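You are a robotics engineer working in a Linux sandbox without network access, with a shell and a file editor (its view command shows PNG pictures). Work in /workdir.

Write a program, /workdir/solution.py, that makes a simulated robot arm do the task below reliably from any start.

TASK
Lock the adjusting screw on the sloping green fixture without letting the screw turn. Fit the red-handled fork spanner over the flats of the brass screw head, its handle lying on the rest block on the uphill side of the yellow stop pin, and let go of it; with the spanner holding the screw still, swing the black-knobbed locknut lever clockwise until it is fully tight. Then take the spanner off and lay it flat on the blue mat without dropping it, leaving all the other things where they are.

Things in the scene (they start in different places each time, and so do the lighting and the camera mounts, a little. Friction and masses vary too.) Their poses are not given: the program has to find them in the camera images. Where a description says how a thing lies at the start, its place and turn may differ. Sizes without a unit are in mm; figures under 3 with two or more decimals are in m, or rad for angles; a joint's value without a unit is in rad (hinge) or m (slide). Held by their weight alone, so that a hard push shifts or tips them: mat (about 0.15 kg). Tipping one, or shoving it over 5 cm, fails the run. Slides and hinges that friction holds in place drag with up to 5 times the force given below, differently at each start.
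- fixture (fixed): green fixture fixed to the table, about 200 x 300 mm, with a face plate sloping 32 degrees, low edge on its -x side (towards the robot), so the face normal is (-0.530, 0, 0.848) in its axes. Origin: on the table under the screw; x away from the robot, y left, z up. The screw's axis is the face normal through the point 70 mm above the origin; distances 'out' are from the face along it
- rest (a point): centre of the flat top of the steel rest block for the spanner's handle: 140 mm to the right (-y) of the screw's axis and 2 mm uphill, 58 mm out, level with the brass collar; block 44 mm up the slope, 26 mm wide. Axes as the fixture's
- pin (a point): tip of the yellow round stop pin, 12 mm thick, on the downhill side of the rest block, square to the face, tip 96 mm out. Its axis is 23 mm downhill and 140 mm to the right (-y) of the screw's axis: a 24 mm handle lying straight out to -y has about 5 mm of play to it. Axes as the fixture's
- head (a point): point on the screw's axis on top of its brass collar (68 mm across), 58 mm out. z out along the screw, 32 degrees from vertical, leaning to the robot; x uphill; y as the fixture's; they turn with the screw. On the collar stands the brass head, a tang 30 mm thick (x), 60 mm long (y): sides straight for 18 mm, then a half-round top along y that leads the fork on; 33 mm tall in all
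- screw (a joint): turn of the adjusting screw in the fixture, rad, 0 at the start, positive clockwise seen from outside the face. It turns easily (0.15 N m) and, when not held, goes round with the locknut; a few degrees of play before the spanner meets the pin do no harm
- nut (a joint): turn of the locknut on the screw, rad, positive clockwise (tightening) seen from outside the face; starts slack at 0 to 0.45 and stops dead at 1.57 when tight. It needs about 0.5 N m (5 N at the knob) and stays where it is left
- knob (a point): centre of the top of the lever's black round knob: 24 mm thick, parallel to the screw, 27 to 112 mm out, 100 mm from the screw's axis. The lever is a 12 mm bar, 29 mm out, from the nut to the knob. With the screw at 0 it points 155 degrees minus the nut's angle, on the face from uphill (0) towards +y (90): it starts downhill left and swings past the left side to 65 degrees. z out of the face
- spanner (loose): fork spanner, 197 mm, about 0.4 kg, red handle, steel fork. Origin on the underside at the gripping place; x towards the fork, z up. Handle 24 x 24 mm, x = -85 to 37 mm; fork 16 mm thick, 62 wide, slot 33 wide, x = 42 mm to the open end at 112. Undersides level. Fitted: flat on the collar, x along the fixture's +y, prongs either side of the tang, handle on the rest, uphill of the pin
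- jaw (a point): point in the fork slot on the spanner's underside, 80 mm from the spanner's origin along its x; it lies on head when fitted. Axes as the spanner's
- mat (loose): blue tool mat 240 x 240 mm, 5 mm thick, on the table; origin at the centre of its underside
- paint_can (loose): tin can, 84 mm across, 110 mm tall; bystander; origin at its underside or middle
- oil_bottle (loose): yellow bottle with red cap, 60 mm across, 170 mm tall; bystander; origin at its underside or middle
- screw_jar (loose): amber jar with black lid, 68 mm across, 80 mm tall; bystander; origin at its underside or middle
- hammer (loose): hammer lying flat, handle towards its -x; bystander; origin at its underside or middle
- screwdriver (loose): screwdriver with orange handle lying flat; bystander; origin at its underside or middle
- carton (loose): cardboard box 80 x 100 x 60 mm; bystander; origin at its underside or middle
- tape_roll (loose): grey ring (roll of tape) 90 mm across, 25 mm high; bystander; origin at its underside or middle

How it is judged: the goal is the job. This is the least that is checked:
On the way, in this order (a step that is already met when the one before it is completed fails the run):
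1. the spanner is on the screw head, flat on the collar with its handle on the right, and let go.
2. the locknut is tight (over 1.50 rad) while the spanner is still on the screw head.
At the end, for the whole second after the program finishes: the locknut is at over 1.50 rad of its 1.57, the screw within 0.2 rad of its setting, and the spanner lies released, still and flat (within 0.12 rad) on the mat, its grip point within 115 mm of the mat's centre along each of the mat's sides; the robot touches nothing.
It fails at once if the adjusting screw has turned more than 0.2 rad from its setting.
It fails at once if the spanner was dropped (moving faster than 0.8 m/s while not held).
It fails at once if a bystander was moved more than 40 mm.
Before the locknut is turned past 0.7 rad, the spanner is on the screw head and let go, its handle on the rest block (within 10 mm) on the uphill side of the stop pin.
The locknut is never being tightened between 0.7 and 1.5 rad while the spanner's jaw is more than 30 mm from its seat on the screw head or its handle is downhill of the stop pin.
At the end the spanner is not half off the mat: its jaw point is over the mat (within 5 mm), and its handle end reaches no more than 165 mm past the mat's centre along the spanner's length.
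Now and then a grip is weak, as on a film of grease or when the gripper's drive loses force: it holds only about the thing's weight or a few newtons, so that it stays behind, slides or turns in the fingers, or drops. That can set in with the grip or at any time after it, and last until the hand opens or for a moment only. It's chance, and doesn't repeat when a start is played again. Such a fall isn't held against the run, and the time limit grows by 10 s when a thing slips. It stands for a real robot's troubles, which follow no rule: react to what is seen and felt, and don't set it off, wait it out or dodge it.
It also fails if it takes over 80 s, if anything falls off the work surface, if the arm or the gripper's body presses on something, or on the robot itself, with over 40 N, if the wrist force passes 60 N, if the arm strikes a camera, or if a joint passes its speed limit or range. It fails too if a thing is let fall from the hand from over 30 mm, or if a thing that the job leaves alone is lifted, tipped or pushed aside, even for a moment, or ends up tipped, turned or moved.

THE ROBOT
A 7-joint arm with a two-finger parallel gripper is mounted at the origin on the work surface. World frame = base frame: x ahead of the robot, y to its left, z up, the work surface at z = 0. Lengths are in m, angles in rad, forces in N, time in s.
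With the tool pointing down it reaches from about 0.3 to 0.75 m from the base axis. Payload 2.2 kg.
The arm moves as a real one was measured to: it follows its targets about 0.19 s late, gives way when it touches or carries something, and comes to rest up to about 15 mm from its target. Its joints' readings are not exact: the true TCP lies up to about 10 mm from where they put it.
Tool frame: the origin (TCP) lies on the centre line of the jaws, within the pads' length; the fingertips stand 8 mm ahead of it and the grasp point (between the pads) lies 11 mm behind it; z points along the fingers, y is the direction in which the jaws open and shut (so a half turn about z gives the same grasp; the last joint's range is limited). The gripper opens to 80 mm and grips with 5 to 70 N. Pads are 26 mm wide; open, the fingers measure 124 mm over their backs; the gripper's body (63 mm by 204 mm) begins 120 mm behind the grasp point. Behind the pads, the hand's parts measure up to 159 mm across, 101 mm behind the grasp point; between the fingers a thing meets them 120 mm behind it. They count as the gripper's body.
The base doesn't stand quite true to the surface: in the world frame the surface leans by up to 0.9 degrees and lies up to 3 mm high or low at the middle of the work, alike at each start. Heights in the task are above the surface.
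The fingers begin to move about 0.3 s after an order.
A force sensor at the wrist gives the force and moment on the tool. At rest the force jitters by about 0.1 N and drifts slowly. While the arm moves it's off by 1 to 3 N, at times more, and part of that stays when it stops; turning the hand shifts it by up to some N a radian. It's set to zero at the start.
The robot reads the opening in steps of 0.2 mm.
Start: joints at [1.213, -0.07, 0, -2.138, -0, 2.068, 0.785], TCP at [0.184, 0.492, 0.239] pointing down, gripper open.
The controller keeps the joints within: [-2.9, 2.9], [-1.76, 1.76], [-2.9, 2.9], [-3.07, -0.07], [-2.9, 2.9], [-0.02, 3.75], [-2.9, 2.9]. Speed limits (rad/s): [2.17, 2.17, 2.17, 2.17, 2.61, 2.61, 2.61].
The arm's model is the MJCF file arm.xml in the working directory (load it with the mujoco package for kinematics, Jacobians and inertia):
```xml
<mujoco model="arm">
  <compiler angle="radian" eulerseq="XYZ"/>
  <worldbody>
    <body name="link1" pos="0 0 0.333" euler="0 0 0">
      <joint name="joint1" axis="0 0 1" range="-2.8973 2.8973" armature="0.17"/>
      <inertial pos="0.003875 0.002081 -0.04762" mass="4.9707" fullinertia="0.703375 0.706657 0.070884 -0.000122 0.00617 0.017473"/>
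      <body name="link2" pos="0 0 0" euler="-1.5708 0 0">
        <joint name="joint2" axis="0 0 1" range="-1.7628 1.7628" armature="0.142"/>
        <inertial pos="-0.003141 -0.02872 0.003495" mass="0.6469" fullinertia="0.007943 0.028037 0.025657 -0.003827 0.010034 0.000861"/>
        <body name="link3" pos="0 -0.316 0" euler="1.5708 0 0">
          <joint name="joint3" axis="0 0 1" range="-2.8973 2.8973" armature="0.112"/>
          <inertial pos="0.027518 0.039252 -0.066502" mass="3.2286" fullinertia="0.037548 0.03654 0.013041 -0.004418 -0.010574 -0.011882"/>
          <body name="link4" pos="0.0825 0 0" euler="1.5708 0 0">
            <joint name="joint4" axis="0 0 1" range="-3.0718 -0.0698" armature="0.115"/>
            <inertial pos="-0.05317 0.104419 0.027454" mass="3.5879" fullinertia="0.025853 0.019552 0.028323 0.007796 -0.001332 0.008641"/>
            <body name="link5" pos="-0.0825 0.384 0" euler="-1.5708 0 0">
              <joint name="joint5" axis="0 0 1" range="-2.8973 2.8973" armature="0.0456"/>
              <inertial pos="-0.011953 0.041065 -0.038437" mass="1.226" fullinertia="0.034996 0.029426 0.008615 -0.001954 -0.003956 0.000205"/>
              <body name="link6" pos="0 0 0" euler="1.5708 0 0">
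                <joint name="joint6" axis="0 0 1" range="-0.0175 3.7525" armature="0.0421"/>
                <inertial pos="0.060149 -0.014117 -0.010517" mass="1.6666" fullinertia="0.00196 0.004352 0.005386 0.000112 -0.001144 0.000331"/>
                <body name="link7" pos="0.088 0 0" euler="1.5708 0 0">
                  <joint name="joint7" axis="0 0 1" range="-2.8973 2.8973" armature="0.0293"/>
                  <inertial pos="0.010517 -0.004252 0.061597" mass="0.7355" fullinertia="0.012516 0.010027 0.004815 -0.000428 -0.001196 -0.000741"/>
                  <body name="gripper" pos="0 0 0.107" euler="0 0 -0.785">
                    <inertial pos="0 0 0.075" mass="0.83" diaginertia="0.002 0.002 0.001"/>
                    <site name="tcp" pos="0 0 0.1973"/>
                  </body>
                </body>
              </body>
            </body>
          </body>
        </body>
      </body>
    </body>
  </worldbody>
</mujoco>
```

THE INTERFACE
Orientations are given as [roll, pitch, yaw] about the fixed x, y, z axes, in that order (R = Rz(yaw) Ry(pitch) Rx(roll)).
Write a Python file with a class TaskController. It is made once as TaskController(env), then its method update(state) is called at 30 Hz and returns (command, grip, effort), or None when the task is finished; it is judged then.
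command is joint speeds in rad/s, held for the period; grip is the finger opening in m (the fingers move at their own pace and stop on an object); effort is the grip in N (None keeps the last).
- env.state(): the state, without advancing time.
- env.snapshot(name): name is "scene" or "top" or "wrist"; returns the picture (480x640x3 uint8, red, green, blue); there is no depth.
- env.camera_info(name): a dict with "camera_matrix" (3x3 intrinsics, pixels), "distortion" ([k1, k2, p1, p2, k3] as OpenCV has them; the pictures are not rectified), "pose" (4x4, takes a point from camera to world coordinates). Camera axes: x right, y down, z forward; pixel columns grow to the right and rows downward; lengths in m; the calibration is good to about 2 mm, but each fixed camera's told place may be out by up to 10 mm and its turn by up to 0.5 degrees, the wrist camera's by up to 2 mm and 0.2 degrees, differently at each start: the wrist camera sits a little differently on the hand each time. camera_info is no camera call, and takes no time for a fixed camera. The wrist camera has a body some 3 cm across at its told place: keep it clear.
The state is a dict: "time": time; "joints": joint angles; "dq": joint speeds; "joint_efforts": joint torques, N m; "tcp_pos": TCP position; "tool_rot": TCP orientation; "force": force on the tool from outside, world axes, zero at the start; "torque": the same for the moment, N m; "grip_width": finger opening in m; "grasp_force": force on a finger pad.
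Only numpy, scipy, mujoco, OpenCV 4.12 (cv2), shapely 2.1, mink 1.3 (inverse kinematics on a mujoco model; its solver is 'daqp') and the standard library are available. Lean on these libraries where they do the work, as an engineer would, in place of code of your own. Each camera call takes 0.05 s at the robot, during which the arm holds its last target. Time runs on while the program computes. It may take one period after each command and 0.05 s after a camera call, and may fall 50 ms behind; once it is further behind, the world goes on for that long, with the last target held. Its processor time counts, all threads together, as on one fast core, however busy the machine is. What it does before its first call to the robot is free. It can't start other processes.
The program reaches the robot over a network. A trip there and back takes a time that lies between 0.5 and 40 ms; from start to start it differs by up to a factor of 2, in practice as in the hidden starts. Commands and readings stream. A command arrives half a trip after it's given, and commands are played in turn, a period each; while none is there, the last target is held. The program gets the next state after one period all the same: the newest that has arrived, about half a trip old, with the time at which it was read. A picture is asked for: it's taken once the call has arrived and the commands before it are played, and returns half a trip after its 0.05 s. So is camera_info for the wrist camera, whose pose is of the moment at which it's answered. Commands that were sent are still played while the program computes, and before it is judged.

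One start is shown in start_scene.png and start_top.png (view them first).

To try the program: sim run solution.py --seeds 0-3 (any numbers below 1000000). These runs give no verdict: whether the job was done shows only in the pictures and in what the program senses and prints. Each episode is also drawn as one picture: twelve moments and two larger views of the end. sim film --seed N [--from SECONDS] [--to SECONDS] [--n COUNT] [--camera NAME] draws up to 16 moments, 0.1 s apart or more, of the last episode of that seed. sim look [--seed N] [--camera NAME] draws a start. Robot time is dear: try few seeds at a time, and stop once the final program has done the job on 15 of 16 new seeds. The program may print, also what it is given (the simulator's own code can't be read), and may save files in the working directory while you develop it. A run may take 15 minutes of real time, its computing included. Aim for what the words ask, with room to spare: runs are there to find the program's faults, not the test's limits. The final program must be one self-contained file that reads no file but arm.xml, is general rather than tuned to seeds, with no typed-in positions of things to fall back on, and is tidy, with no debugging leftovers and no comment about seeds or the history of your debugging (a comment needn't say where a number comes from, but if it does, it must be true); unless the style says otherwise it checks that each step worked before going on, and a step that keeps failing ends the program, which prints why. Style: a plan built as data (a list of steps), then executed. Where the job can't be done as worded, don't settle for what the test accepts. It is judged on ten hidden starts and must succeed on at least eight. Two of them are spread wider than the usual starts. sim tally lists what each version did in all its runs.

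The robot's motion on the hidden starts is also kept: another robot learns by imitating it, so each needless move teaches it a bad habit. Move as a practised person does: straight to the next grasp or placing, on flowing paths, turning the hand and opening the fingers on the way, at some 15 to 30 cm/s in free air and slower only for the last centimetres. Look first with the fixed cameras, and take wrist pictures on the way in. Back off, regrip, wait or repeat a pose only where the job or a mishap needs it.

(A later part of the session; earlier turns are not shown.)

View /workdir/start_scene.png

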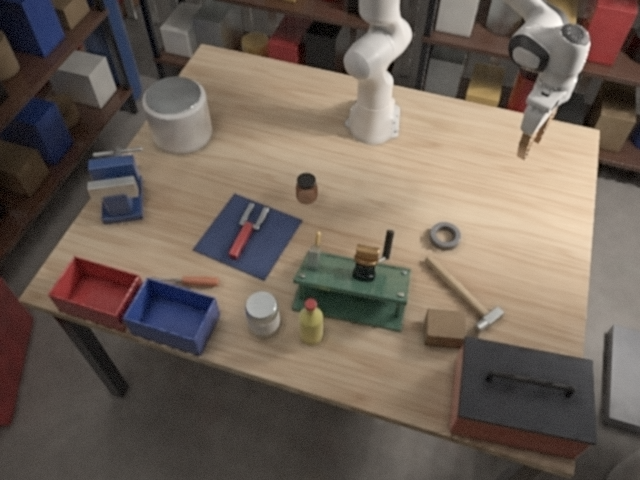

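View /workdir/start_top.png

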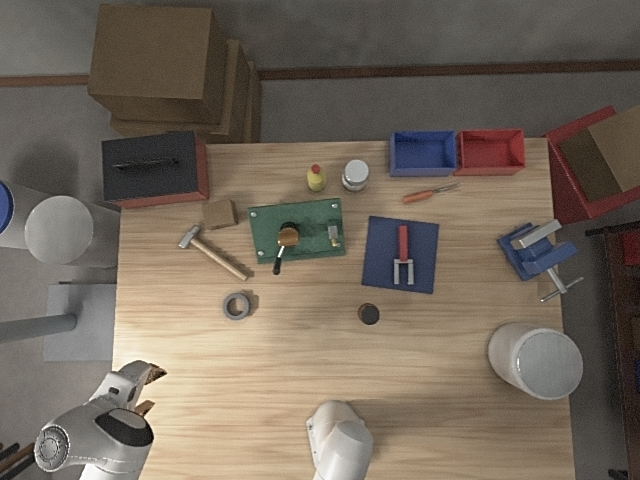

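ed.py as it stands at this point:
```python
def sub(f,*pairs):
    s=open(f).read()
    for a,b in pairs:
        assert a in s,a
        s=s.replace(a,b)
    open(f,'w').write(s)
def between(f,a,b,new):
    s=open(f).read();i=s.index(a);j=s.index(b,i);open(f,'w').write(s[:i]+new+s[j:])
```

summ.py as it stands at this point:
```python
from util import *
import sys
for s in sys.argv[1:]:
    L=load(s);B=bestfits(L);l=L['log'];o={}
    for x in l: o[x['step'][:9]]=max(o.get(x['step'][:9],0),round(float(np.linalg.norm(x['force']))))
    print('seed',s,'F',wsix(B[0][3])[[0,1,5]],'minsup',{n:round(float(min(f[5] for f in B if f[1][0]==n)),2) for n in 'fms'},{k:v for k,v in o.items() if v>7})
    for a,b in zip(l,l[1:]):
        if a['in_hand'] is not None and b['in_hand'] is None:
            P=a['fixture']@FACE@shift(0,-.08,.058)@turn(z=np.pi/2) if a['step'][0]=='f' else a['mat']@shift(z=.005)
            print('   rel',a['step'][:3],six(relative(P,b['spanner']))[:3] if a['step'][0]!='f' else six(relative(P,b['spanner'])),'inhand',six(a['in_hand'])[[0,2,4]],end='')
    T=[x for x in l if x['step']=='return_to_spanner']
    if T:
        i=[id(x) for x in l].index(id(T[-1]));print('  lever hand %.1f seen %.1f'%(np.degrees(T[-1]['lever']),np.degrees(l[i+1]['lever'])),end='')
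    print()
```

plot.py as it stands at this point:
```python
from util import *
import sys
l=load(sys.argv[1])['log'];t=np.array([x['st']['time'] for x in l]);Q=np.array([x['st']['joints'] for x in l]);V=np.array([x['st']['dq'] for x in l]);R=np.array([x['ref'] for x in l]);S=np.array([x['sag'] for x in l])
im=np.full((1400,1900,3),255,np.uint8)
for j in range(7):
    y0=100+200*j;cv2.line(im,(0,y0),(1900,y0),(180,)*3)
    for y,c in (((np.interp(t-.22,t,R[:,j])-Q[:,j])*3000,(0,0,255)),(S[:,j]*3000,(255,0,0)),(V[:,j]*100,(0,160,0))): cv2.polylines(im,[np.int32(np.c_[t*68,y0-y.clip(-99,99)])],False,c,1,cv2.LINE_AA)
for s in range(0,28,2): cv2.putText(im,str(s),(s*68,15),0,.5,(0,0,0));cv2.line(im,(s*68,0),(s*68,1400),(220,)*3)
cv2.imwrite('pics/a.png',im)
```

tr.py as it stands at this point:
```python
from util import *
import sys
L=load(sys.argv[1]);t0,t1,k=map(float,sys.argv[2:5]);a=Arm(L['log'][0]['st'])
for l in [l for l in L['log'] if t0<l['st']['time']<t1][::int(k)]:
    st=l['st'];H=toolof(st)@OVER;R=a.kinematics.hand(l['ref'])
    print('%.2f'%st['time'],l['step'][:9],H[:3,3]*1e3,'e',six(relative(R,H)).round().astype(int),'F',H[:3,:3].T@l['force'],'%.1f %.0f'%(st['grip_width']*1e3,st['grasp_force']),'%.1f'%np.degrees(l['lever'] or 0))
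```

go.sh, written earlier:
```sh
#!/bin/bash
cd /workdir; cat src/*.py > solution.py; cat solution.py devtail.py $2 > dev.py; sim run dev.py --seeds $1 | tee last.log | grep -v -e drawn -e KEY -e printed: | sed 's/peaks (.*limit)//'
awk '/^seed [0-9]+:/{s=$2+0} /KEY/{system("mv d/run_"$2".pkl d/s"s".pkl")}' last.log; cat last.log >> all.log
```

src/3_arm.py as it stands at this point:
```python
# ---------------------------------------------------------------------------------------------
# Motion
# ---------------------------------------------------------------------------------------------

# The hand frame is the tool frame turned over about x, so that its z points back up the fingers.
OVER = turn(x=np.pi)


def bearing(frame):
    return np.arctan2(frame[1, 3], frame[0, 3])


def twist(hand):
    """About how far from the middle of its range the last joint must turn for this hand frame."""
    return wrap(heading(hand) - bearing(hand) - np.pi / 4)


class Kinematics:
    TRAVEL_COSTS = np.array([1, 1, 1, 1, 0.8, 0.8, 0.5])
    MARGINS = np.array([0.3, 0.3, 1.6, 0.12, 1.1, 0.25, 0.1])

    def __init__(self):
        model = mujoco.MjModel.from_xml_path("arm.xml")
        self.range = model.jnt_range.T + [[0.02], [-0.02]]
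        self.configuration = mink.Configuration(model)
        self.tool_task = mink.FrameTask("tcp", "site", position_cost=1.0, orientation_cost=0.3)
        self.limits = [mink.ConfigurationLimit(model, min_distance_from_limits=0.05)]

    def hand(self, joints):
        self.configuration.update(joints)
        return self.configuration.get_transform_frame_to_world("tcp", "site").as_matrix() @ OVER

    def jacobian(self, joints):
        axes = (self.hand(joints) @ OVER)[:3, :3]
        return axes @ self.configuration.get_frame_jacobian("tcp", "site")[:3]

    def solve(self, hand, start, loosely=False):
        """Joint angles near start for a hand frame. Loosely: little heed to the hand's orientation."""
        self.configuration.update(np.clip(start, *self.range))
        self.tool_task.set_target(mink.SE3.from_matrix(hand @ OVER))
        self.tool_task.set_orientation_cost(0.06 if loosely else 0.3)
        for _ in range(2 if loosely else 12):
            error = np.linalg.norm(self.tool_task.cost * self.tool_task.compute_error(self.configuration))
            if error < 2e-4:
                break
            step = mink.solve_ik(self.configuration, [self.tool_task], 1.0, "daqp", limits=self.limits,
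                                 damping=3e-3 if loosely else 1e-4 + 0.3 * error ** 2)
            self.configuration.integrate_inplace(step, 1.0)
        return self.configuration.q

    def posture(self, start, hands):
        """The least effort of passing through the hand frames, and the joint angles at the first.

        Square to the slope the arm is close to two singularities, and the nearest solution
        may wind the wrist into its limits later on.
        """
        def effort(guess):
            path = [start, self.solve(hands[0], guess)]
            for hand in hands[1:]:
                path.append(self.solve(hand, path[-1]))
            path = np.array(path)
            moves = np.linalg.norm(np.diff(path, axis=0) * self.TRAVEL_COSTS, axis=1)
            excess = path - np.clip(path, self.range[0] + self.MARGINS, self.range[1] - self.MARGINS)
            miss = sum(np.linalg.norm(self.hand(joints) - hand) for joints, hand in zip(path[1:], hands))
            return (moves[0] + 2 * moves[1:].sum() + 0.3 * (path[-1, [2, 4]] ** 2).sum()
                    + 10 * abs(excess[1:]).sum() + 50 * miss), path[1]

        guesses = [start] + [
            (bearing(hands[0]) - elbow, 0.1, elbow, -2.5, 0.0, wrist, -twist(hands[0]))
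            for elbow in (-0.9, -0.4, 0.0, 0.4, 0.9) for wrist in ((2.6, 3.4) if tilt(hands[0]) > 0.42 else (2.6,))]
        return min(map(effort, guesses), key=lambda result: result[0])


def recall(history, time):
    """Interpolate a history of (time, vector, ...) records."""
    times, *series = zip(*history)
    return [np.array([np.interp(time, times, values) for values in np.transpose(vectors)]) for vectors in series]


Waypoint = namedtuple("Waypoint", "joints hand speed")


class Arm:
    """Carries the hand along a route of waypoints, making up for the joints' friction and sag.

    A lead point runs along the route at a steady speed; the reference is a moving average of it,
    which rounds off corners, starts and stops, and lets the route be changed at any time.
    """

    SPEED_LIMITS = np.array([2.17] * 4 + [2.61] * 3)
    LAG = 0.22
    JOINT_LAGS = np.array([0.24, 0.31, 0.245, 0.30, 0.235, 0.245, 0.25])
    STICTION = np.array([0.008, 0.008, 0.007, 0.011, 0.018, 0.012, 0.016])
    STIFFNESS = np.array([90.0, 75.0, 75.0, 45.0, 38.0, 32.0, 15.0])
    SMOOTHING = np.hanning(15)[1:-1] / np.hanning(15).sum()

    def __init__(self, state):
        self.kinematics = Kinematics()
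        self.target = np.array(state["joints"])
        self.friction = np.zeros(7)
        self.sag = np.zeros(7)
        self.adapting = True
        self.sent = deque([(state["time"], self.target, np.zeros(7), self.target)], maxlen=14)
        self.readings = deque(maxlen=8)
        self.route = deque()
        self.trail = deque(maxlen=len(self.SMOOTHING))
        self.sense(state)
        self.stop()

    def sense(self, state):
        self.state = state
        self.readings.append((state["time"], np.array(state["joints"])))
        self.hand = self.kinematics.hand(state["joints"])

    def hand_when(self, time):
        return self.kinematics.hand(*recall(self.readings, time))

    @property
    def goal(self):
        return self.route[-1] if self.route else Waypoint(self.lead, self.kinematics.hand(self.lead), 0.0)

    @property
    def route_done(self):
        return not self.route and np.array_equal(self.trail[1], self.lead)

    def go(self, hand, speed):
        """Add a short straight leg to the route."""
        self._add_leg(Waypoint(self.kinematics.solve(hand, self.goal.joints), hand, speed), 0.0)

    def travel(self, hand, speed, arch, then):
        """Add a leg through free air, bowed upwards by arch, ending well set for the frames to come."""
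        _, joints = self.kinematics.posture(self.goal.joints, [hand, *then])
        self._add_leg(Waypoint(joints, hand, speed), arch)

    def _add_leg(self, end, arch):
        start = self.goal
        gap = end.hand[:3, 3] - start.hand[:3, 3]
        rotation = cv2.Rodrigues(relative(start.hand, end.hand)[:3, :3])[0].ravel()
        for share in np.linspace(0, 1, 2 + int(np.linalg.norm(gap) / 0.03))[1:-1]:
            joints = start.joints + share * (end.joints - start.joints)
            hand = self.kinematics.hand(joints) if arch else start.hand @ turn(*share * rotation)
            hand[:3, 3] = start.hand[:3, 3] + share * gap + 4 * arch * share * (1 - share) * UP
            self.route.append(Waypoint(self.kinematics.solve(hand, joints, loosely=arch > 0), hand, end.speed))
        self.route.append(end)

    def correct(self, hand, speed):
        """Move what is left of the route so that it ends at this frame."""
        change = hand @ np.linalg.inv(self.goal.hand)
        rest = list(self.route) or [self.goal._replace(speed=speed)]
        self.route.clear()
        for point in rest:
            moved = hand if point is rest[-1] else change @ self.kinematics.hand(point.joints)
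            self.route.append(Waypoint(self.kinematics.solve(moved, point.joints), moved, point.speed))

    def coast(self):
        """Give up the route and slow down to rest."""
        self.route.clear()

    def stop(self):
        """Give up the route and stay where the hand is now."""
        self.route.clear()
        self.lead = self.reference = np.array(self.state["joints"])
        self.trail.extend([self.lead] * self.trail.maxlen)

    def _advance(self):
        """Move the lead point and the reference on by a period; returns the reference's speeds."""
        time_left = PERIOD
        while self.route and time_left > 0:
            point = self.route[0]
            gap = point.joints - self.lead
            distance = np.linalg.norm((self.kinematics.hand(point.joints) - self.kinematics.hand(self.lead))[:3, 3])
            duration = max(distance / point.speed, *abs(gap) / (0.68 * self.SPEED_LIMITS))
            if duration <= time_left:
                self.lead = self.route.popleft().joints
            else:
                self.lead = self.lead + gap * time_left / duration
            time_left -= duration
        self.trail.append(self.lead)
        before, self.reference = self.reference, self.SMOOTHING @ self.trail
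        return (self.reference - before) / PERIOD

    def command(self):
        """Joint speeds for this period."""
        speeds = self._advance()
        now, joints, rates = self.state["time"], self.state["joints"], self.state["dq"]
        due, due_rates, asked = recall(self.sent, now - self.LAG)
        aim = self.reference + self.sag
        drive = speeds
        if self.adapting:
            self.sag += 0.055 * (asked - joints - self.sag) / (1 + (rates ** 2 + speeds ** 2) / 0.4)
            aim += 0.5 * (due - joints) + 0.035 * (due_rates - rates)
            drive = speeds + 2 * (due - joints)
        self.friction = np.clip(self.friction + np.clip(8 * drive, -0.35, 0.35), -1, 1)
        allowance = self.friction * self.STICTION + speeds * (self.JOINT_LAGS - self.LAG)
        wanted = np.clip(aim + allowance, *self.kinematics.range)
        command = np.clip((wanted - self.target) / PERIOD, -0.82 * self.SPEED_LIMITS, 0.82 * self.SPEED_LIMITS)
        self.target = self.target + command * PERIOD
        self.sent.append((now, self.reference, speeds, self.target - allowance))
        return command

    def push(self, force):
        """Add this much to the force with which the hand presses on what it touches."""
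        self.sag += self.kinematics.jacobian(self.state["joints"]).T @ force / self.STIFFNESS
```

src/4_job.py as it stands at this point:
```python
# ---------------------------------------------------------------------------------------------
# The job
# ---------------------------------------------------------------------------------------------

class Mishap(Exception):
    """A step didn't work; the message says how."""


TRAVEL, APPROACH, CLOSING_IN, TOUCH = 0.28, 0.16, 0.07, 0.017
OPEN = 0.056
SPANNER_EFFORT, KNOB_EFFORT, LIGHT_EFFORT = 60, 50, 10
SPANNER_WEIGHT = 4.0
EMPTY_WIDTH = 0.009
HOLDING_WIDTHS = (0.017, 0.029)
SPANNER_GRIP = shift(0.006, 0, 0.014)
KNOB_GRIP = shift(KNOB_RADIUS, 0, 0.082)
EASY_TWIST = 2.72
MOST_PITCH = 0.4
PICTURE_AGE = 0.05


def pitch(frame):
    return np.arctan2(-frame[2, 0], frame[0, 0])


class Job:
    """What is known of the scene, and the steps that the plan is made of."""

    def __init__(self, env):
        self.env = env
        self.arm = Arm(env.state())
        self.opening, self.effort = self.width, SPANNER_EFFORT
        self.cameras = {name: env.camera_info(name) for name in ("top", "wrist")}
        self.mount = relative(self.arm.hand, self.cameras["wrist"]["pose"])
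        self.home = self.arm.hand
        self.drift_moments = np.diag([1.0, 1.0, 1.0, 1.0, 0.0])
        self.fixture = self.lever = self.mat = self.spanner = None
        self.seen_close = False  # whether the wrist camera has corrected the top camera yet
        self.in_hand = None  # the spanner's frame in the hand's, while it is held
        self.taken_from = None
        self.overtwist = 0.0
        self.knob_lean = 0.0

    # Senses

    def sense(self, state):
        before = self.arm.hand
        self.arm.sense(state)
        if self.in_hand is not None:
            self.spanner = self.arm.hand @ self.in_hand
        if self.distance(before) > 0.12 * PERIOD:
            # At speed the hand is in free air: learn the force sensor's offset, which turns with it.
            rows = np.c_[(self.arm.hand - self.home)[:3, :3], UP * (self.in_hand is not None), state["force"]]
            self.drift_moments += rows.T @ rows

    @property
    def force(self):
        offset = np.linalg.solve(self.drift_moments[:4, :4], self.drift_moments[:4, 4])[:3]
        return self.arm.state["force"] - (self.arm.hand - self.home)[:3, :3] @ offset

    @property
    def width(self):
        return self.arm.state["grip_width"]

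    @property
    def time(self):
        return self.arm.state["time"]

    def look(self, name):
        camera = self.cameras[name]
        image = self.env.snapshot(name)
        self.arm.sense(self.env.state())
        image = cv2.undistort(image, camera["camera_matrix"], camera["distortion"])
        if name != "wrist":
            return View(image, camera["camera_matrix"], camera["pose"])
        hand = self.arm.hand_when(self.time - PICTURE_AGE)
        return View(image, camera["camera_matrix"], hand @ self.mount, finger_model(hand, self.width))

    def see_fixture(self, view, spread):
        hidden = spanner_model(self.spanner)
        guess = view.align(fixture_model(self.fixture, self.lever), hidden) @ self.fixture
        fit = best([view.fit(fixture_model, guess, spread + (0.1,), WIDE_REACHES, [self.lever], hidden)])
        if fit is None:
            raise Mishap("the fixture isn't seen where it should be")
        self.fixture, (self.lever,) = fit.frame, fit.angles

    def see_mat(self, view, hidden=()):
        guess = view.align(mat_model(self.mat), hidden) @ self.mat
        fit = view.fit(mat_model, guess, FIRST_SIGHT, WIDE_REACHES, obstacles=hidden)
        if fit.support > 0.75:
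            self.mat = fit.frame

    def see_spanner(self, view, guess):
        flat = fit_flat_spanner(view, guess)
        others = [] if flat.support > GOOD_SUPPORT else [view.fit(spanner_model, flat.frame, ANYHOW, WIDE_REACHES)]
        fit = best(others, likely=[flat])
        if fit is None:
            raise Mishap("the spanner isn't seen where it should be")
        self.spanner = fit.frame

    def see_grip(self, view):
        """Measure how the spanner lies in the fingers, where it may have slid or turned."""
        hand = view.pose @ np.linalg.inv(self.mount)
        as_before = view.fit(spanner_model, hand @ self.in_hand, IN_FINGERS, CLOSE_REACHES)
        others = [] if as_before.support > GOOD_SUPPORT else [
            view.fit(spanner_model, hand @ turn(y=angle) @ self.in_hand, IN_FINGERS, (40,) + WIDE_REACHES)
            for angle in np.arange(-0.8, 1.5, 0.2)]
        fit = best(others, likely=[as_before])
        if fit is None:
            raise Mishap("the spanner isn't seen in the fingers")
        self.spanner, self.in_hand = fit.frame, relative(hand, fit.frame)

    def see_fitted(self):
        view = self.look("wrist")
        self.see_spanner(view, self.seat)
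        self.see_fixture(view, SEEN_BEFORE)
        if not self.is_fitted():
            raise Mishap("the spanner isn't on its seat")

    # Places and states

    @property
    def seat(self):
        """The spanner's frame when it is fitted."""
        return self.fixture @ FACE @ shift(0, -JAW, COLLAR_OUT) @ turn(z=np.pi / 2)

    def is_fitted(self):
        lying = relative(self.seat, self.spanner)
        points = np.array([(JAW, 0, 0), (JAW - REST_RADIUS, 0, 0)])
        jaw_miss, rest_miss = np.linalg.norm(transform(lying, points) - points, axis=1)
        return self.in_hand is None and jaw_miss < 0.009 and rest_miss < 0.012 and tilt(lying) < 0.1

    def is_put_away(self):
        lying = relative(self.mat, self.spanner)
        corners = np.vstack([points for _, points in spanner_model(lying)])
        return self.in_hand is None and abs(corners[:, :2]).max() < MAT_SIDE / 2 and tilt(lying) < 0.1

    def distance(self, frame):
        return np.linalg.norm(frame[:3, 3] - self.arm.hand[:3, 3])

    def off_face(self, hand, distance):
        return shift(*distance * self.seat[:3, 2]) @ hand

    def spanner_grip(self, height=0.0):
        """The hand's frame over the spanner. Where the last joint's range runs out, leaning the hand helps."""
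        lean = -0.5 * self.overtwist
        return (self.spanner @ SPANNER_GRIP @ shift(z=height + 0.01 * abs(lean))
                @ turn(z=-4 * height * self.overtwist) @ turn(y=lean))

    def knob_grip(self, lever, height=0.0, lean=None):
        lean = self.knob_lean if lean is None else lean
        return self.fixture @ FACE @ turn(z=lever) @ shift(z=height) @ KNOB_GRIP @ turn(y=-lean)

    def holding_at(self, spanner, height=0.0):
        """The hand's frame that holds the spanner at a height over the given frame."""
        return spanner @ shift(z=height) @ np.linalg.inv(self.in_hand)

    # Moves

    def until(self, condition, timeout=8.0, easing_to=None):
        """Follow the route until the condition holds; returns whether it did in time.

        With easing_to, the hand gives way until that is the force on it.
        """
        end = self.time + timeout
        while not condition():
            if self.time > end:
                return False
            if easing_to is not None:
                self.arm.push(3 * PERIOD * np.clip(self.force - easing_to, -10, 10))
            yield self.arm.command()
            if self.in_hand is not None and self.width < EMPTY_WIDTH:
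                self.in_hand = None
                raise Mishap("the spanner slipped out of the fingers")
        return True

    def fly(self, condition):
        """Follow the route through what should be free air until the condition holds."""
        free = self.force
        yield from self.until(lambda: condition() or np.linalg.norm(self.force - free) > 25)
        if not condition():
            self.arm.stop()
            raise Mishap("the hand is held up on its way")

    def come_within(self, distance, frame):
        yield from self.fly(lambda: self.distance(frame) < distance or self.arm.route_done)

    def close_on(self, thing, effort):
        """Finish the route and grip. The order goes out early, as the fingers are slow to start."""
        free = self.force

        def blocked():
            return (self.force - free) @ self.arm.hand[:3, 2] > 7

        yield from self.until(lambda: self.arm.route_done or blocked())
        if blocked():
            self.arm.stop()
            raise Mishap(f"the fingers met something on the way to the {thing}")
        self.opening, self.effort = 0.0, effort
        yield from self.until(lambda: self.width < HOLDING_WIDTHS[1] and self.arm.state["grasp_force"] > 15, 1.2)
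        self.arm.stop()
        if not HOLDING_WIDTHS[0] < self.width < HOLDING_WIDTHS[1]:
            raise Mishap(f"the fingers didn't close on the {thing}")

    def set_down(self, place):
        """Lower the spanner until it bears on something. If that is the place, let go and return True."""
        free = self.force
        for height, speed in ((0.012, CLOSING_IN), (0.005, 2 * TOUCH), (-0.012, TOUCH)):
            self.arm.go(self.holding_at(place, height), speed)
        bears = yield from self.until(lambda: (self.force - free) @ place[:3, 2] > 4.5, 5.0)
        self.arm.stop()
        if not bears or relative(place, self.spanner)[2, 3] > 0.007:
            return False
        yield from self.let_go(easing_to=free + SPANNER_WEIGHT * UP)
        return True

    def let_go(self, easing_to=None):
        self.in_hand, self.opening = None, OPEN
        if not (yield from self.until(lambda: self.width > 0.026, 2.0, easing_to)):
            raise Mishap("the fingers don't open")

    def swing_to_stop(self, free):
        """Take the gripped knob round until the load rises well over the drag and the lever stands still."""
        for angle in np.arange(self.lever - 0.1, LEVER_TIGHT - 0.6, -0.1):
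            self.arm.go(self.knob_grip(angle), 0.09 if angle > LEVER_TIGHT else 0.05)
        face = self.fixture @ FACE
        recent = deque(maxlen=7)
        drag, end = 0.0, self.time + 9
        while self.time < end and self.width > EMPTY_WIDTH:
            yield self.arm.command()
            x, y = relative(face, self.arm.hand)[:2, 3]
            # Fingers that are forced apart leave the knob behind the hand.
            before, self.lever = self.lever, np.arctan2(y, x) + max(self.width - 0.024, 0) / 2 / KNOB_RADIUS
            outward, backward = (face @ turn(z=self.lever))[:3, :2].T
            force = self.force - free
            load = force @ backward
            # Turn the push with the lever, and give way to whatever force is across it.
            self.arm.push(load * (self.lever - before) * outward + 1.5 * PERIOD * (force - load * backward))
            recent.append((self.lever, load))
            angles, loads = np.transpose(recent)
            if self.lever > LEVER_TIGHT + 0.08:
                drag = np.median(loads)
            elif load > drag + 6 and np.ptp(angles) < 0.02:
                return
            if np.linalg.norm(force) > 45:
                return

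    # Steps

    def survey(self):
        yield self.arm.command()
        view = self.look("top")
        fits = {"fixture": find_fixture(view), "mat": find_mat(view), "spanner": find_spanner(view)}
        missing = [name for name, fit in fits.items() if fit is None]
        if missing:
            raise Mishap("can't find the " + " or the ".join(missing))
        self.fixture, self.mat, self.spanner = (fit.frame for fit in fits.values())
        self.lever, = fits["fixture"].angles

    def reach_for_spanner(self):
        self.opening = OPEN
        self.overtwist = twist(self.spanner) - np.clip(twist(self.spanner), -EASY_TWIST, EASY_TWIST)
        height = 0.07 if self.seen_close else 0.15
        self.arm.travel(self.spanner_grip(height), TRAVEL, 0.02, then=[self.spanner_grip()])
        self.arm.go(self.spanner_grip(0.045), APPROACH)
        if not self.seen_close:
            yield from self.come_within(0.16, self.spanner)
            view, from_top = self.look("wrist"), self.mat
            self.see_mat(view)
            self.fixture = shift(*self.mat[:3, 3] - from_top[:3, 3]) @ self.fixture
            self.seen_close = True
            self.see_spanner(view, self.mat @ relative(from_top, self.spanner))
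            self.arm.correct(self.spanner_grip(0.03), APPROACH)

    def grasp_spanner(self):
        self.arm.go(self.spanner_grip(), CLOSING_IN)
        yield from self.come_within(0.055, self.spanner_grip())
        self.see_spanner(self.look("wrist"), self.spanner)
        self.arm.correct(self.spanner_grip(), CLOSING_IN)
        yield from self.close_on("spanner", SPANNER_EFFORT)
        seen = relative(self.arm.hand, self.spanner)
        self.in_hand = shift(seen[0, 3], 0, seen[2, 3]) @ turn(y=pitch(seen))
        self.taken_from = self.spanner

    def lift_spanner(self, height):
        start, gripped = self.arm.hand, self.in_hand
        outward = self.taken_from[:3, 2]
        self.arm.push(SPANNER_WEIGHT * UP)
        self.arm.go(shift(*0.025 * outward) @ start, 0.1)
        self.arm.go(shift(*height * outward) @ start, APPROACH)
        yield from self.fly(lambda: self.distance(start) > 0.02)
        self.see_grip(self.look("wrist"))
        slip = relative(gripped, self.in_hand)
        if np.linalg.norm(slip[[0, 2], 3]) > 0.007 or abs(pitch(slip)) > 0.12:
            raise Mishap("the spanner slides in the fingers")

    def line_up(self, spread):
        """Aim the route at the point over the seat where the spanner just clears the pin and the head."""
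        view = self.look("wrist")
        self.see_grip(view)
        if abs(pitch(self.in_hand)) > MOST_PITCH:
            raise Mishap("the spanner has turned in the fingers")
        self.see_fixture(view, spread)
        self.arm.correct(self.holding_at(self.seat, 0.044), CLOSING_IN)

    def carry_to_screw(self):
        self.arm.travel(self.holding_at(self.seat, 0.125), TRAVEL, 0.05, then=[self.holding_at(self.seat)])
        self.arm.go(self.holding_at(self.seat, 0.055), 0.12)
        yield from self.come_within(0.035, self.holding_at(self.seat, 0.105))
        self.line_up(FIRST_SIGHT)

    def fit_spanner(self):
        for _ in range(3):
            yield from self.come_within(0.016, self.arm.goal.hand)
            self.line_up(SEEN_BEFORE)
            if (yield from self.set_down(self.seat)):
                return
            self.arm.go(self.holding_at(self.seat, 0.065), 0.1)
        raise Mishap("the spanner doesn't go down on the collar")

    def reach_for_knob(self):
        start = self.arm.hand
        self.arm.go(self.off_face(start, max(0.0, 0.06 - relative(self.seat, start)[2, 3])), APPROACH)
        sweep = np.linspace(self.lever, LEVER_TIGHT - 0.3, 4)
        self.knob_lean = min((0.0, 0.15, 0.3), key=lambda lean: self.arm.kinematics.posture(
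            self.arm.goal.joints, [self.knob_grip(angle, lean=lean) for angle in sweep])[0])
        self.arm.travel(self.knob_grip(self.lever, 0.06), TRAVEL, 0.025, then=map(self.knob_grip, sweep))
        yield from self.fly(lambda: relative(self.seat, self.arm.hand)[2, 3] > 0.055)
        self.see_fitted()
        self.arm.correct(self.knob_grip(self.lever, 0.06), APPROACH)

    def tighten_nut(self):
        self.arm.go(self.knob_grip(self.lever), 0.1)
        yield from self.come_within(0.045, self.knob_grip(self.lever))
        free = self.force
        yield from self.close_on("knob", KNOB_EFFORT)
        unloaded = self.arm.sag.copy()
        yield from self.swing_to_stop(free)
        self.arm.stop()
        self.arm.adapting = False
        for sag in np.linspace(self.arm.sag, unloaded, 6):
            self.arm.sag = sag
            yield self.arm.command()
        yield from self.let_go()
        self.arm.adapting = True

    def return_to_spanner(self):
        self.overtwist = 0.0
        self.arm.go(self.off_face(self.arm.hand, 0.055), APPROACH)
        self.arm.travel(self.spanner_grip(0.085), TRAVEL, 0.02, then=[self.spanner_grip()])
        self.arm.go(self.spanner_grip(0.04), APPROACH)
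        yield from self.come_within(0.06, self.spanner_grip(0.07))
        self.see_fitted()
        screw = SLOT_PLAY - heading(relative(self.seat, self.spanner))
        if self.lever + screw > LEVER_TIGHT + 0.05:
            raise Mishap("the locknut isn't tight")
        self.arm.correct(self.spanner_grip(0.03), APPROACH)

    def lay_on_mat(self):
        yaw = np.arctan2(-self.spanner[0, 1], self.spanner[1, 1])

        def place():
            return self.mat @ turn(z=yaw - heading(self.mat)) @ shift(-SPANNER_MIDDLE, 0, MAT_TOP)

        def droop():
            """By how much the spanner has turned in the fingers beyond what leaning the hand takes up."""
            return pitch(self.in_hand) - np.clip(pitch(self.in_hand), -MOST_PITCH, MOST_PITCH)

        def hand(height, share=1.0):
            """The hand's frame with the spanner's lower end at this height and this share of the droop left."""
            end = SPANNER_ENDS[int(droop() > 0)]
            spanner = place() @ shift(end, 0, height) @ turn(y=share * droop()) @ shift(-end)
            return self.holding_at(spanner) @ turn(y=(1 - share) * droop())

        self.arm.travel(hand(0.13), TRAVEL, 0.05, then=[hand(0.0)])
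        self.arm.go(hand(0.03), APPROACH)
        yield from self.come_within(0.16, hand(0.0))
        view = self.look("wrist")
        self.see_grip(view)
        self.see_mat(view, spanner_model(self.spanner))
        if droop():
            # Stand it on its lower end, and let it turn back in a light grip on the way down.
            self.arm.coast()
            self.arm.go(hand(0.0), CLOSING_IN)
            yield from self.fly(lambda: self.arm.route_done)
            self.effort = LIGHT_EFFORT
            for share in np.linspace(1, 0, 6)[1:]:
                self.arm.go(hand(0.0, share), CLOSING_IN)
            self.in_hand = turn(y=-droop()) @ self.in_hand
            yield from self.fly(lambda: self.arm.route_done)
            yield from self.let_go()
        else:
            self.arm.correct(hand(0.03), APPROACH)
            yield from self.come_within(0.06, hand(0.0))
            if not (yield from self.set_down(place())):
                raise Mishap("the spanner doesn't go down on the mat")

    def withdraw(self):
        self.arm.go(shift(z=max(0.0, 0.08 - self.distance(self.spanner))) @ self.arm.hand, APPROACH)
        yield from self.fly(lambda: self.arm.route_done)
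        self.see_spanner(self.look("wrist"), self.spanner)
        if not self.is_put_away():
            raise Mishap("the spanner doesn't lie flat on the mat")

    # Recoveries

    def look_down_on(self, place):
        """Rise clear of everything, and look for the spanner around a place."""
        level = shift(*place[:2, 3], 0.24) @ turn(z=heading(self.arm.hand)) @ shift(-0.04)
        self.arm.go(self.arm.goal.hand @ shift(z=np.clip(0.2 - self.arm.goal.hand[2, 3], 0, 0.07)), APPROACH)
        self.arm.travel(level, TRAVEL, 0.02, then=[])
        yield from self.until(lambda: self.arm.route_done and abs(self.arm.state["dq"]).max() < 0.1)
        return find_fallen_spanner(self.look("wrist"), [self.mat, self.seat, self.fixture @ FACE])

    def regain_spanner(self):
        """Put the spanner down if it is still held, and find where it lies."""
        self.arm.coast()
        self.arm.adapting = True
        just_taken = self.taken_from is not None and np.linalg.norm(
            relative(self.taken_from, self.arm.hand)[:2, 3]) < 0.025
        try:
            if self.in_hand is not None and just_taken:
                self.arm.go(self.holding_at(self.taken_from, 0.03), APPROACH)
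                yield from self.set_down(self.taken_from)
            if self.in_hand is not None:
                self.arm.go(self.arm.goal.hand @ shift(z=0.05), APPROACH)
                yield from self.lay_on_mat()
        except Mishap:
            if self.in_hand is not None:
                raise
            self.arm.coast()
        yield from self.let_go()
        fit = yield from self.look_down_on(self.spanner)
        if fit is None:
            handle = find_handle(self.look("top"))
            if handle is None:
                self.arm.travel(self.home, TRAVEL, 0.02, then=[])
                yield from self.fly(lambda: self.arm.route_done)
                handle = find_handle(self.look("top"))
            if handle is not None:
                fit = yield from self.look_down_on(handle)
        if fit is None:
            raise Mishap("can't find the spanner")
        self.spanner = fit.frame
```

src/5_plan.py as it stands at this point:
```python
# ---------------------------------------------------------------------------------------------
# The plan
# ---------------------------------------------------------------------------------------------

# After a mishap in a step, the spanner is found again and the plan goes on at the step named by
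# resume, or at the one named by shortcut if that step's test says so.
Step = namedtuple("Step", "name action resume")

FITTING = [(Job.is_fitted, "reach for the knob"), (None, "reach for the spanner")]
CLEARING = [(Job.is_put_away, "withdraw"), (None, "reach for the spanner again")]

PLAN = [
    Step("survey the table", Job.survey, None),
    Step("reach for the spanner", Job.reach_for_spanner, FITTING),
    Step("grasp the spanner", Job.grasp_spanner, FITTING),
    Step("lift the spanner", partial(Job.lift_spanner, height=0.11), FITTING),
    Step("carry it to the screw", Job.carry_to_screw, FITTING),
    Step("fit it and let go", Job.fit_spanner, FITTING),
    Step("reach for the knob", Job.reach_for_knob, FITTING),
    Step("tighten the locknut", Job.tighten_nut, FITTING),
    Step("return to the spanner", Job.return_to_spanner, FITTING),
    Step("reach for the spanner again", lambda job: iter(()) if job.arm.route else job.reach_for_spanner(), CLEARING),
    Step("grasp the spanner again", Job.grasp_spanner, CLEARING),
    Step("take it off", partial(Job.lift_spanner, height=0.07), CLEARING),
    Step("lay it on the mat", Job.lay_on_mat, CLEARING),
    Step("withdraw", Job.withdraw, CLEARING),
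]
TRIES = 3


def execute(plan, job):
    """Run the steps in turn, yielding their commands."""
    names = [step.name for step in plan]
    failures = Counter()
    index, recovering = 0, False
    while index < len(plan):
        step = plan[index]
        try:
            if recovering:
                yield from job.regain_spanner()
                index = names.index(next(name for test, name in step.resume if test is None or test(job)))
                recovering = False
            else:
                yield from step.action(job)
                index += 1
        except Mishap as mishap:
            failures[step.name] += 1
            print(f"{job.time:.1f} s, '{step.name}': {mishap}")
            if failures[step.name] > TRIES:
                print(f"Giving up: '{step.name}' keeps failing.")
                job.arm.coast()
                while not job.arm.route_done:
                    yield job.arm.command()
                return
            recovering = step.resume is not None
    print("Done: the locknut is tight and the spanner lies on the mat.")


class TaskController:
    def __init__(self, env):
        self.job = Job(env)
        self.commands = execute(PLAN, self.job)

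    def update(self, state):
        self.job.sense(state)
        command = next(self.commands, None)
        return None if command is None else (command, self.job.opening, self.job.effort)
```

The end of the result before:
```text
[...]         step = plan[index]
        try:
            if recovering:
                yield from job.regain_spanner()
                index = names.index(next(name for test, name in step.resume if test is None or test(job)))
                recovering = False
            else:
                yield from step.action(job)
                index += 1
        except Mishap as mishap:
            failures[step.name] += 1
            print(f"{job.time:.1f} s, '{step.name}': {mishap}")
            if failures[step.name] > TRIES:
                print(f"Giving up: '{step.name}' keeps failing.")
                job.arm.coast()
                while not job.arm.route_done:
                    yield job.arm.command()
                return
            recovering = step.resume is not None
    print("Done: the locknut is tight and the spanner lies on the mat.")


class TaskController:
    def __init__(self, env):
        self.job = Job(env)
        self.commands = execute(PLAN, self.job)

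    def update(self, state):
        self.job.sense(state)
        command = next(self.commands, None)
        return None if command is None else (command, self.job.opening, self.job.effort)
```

```bash
cd /workdir; python - <<'E'
from ed import *
between('src/3_arm.py','    LAG = 0.22','    SMOOTHING','''    # The joints trail their targets by LAG seconds, by DRAG times their speeds, and by STICTION.
    LAG = 0.22
    DRAG = np.array([[14, 0, -28, 0, 0, 0, 0],
                     [0, 90, 0, 29, 0, 0, 0],
                     [-23, 0, 8, 0, 0, 0, 0],
                     [0, 64, 0, 39, 0, -9, 0],
                     [0, 0, 0, 0, 17, 0, 0],
                     [0, 37, 0, -66, 0, -14, 0],
                     [0, 0, 0, 0, -13, 0, 27]]) / 1000
    STICTION = np.array([10, 11, 8, 12, 25, 18, 21]) / 1000
    STIFFNESS = np.array([400, 240, 260, 240, 85, 200, 50])
''')
sub('src/3_arm.py',('speeds * (self.JOINT_LAGS - self.LAG)','self.DRAG @ speeds'))
f='src/4_job.py'
sub(f,('shift(0.006, 0, 0.014)','shift(0.006, 0, 0.013)'),
('def set_down(self, place):','def set_down(self, place, tolerance=0.016):'),('[2, 3] > 0.007:\n            return False','[2, 3] > tolerance:\n            return False'),
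('self.set_down(self.seat)','self.set_down(self.seat, tolerance=0.007)'),
('0.09 if angle > LEVER_TIGHT else 0.05','0.09 if angle > LEVER_TIGHT + 0.05 else 0.04'),('recent = deque(maxlen=7)','recent = deque(maxlen=5)'),('np.ptp(angles) < 0.02','np.ptp(angles) < 0.012'),
('1.5 * PERIOD * (force','4 * PERIOD * (force'),('self.arm.push(3 * PERIOD','self.arm.push(5 * PERIOD'),
('''    def lift_spanner(self, height):
        start, gripped = self.arm.hand, self.in_hand
        outward = self.taken_from[:3, 2]
''','''    def lift_spanner(self):
        start, gripped = self.arm.hand, self.in_hand
        outward = self.taken_from[:3, 2]
        height = max(0.07, 0.12 - self.taken_from[2, 3])
'''),
('''isn't tight")
''','''isn't tight")
        self.tight = True
'''),('        self.taken_from = None\n','        self.taken_from = None  # where it last lay\n        self.tight = False\n'),
('        self.overtwist = 0.0\n        self.knob_lean','        self.overtwist = 0.0  # by how much gripping it would pass the last joint\'s easy range\n        self.knob_lean'))
s=open(f).read()
s=s[:s.index('    # Recoveries')]+'''    # Recovery

    def put_down(self):
        """Come to rest with an open hand, the spanner put back or on the mat if it was still held."""
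        self.arm.coast()
        self.arm.adapting = True
        if self.in_hand is not None and np.linalg.norm(relative(self.taken_from, self.arm.hand)[:2, 3]) < 0.025:
            self.arm.go(self.holding_at(self.taken_from, 0.03), APPROACH)
            yield from self.set_down(self.taken_from)
        if self.in_hand is not None:
            self.arm.go(self.arm.goal.hand @ shift(z=0.05), APPROACH)
            yield from self.lay_on_mat()
        yield from self.let_go()

    def search_from(self, hand):
        """Rise clear of everything, go to a hand frame, and come to rest there."""
        self.arm.go(self.arm.goal.hand @ shift(z=np.clip(0.2 - self.arm.goal.hand[2, 3], 0, 0.07)), APPROACH)
        self.arm.travel(hand, TRAVEL, 0.02, then=[])
        yield from self.fly(lambda: self.arm.route_done and abs(self.arm.state["dq"]).max() < 0.15)

    def search_around(self, place):
        """Look down on a place, with the hand turned about as it is."""
        turned = np.clip(twist(self.arm.hand), -2.4, 2.4) + bearing(place) + np.pi / 4
        yield from self.search_from(shift(*place[:2, 3], 0.3) @ turn(z=turned) @ shift(-0.035))
        return find_fallen_spanner(self.look("wrist"), [self.mat, self.seat, self.fixture @ FACE])

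    def find_spanner_again(self):
        if self.taken_from is not None and self.distance(self.taken_from) < 0.2:
            left_behind = fit_flat_spanner(self.look("wrist"), self.taken_from)
            if left_behind.support > 0.78:
                self.spanner = left_behind.frame
                return
        fit = yield from self.search_around(self.spanner)
        if fit is None:
            handle = find_handle(self.look("top"))
            if handle is None:
                yield from self.search_from(self.home)
                handle = find_handle(self.look("top"))
            if handle is not None:
                fit = yield from self.search_around(handle)
        if fit is None:
            raise Mishap("can't find the spanner")
        self.spanner = fit.frame


'''
open(f,'w').write(s)
E
cat > src/5_plan.py <<'E'
# ---------------------------------------------------------------------------------------------
# The plan
# ---------------------------------------------------------------------------------------------

Step = namedtuple("Step", "name action")

SURVEY = [Step("survey the table", Job.survey)]
REACH = [Step("reach for the spanner", Job.reach_for_spanner)]
FIT = [Step("grasp the spanner", Job.grasp_spanner),
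       Step("lift the spanner", Job.lift_spanner),
       Step("carry it to the screw", Job.carry_to_screw),
       Step("fit it on the head and let go", Job.fit_spanner)]
LOCK = [Step("reach for the knob, checking the spanner's seat", Job.reach_for_knob),
        Step("tighten the locknut", Job.tighten_nut),
        Step("return to the spanner, checking the lever", Job.return_to_spanner)]
CLEAR = [Step("grasp the spanner again", Job.grasp_spanner),
         Step("take the spanner off", Job.lift_spanner),
         Step("lay it on the mat", Job.lay_on_mat)]
FINISH = [Step("withdraw, checking how it lies", Job.withdraw)]
RECOVER = [Step("free the hand", Job.put_down),
           Step("find the spanner again", Job.find_spanner_again)]

PLAN = SURVEY + REACH + FIT + LOCK + CLEAR + FINISH
TRIES = 4


def remaining_plan(job):
    """The steps still needed once the spanner has been found again."""
    if job.tight:
        return ([] if job.is_put_away() else REACH + CLEAR) + FINISH
    return ([] if job.is_fitted() else REACH + FIT) + LOCK + CLEAR + FINISH


def execute(plan, job):
    """Run the steps in turn, yielding their commands."""
    failures = Counter()
    while plan:
        step, *plan = plan
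        try:
            yield from step.action(job)
        except Mishap as mishap:
            failures[step] += 1
            print(f"{job.time:.1f} s, {step.name}: {mishap}")
            if failures[step] == TRIES:
                print("Giving up: this step keeps failing.")
                job.arm.coast()
                while not job.arm.route_done:
                    yield job.arm.command()
                return
            plan = PLAN if step in SURVEY else RECOVER
        else:
            if step is RECOVER[-1]:
                plan = remaining_plan(job)
    print("Done: the locknut is tight and the spanner lies on the mat.")


class TaskController:
    def __init__(self, env):
        self.job = Job(env)
        self.commands = execute(PLAN, self.job)

    def update(self, state):
        self.job.sense(state)
        command = next(self.commands, None)
        return None if command is None else (command, self.job.opening, self.job.effort)
E
./go.sh 6,9,10,11; python summ.py 6 9 10 11; python plot.py 6; python tr.py 6 19 21.8 4
```

View /workdir/pics/a.png

```text
seed 6: ran (27.97 s, 0.05 s of it while the program computed)
  : {'wrist_N': 16.29, 'joint_speed': 0.68}
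    Done: the locknut is tight and the spanner lies on the mat.
seed 9: ran (26.79 s, 0.05 s of it while the program computed)
  : {'wrist_N': 12.37, 'joint_speed': 0.73}
    Done: the locknut is tight and the spanner lies on the mat.
seed 10: ran (26.42 s, 0.05 s of it while the program computed)
  : {'wrist_N': 12.77, 'joint_speed': 0.57}
    Done: the locknut is tight and the spanner lies on the mat.
seed 11: ran (26.04 s, 0.05 s of it while the program computed)
  : {'wrist_N': 12.18, 'joint_speed': 0.51}
    Done: the locknut is tight and the spanner lies on the mat.
4 run
seed 6 F [655.2  78.2 -60. ] minsup {'f': 0.77, 'm': 0.86, 's': 0.81} {'tighten_n': 17}
   rel fit [ 1.1  0.3 -1.7 -1.  -1.6  4.1] inhand [ -4.3 -17.2 -33.8]   rel lay [-14.   -2.6  -1.7] inhand [ -5.  -16.9 -30.6]  lever hand 54.9 seen 60.0
seed 9 F [643.1 172.2 113.5] minsup {'f': 0.7, 'm': 0.88, 's': 0.71} {'lift_span': 12, 'tighten_n': 13}
   rel fit [ 1.3  0.1  2.6 -3.2 -3.3  5.6] inhand [ -4.9 -14.4 -19.7]   rel lay [-13.4  -1.    1.3] inhand [ -7.4 -14.9 -39.7]  lever hand 53.6 seen 58.5
seed 10 F [ 566.9  148.5 -151.6] minsup {'f': 0.79, 'm': 0.9, 's': 0.71} {'lift_span': 13, 'tighten_n': 13}
   rel fit [ 0.4  0.5 -2.3 -0.7 -0.7  2.4] inhand [ -5.9 -14.1   6.9]   rel lay [ -0.8 -14.   -3.4] inhand [ -6.1 -15.6 -17.6]  lever hand 54.7 seen 59.3
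seed 11 F [ 523.   106.7 -187.8] minsup {'f': 0.77, 'm': 0.95, 's': 0.82} {'grasp_spa': 9, 'fit_spann': 11, 'tighten_n': 14}
   rel fit [ 1.1  1.4  3.9  2.8 -2.2  2.9] inhand [ -5.6 -10.9  -8.8]   rel lay [-14.3  -2.5   0.7] inhand [ -6.3 -12.8  -2.8]  lever hand 55.4 seen 59.8
19.02 grasp_spa [581.6  13.7 190.3] e [ 0  4 28  7 10  3] F [-0.2  0.8  1.1] 55.9 0 60.0
19.15 grasp_spa [591.9   9.6 177.6] e [-2  4 27  2  7 17] F [0.2 0.4 0.2] 55.9 0 60.0
19.35 grasp_spa [608.6   8.5 159.4] e [-1 -1 13  1  5 10] F [-0.2 -0.2 -0.4] 55.9 0 60.0
19.48 grasp_spa [614.3   8.7 150.7] e [-1 -1 12  1  3 -1] F [ 0.3 -0.2  0. ] 55.9 0 60.0
19.62 grasp_spa [617.9   8.2 144.5] e [-1 -1 10  1  2 -4] F [-0.1 -0.5  0.2] 55.9 0 60.0
19.75 grasp_spa [620.4   8.4 139.5] e [-1 -1  6 -1  1 -5] F [ 0.2 -0.4  0.4] 55.9 0 60.0
19.88 grasp_spa [621.5   9.1 136.1] e [ 0  0  2 -2 -1 -5] F [0.1 0.1 0.1] 55.9 0 60.0
20.02 grasp_spa [621.8   9.4 135.3] e [ 0  0  2 -2 -1 -5] F [ 0.3 -0.1  0.5] 55.9 0 60.0
20.15 grasp_spa [622.3   9.3 135.7] e [ 0  0  2 -3 -1 -4] F [ 0.6 -0.3  0.4] 53.9 0 60.0
20.28 grasp_spa [622.3   9.1 135.7] e [ 0  0  2 -3 -1 -4] F [ 0.1 -0.3  0.3] 41.9 0 60.0
20.42 grasp_spa [622.2   9.1 135.2] e [ 0  0  1 -2 -1 -3] F [ 0.5 -0.1  0.3] 28.7 0 60.0
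20.55 lift_span [621.7   9.2 134.5] e [0 0 0 0 0 0] F [-0.6  1.8  5.4] 21.6 60 60.0
20.68 lift_span [621.8   9.2 134.7] e [ 0  0 -5  0  0  0] F [-0.3  4.5  4.2] 21.6 60 60.0
20.82 lift_span [621.7   9.2 134.7] e [  0   0 -17   0   0   0] F [-0.4  1.1 -4.1] 21.6 60 60.0
20.95 lift_span [620.1  10.7 137.6] e [  1   0 -31   0  -1   3] F [ 0.  -0.3 -5.6] 21.6 60 60.0
21.08 lift_span [613.6  12.9 148.2] e [  3   0 -38   0  -3   3] F [ 0.1  0.  -5.5] 21.6 60 60.0
21.29 lay_on_ma [594.   13.5 172.7] e [  5   3 -21   4  -6   6] F [ 0.6  2.6 -3.5] 21.6 60 60.0
21.43 lay_on_ma [582.9  12.3 182.2] e [ 21   6 -17 -10 -26   2] F [ 0.8  3.2 -3.1] 21.6 60 60.0
21.56 lay_on_ma [577.1   4.8 189.4] e [ 47   3 -19 -39 -49  -9] F [ 1.4  2.7 -4. ] 21.6 60 60.0
21.69 lay_on_ma [573.  -18.4 200. ] e [ 59  -6 -17 -74 -55 -13] F [ 2.3  2.6 -3.7] 21.6 60 60.0
```

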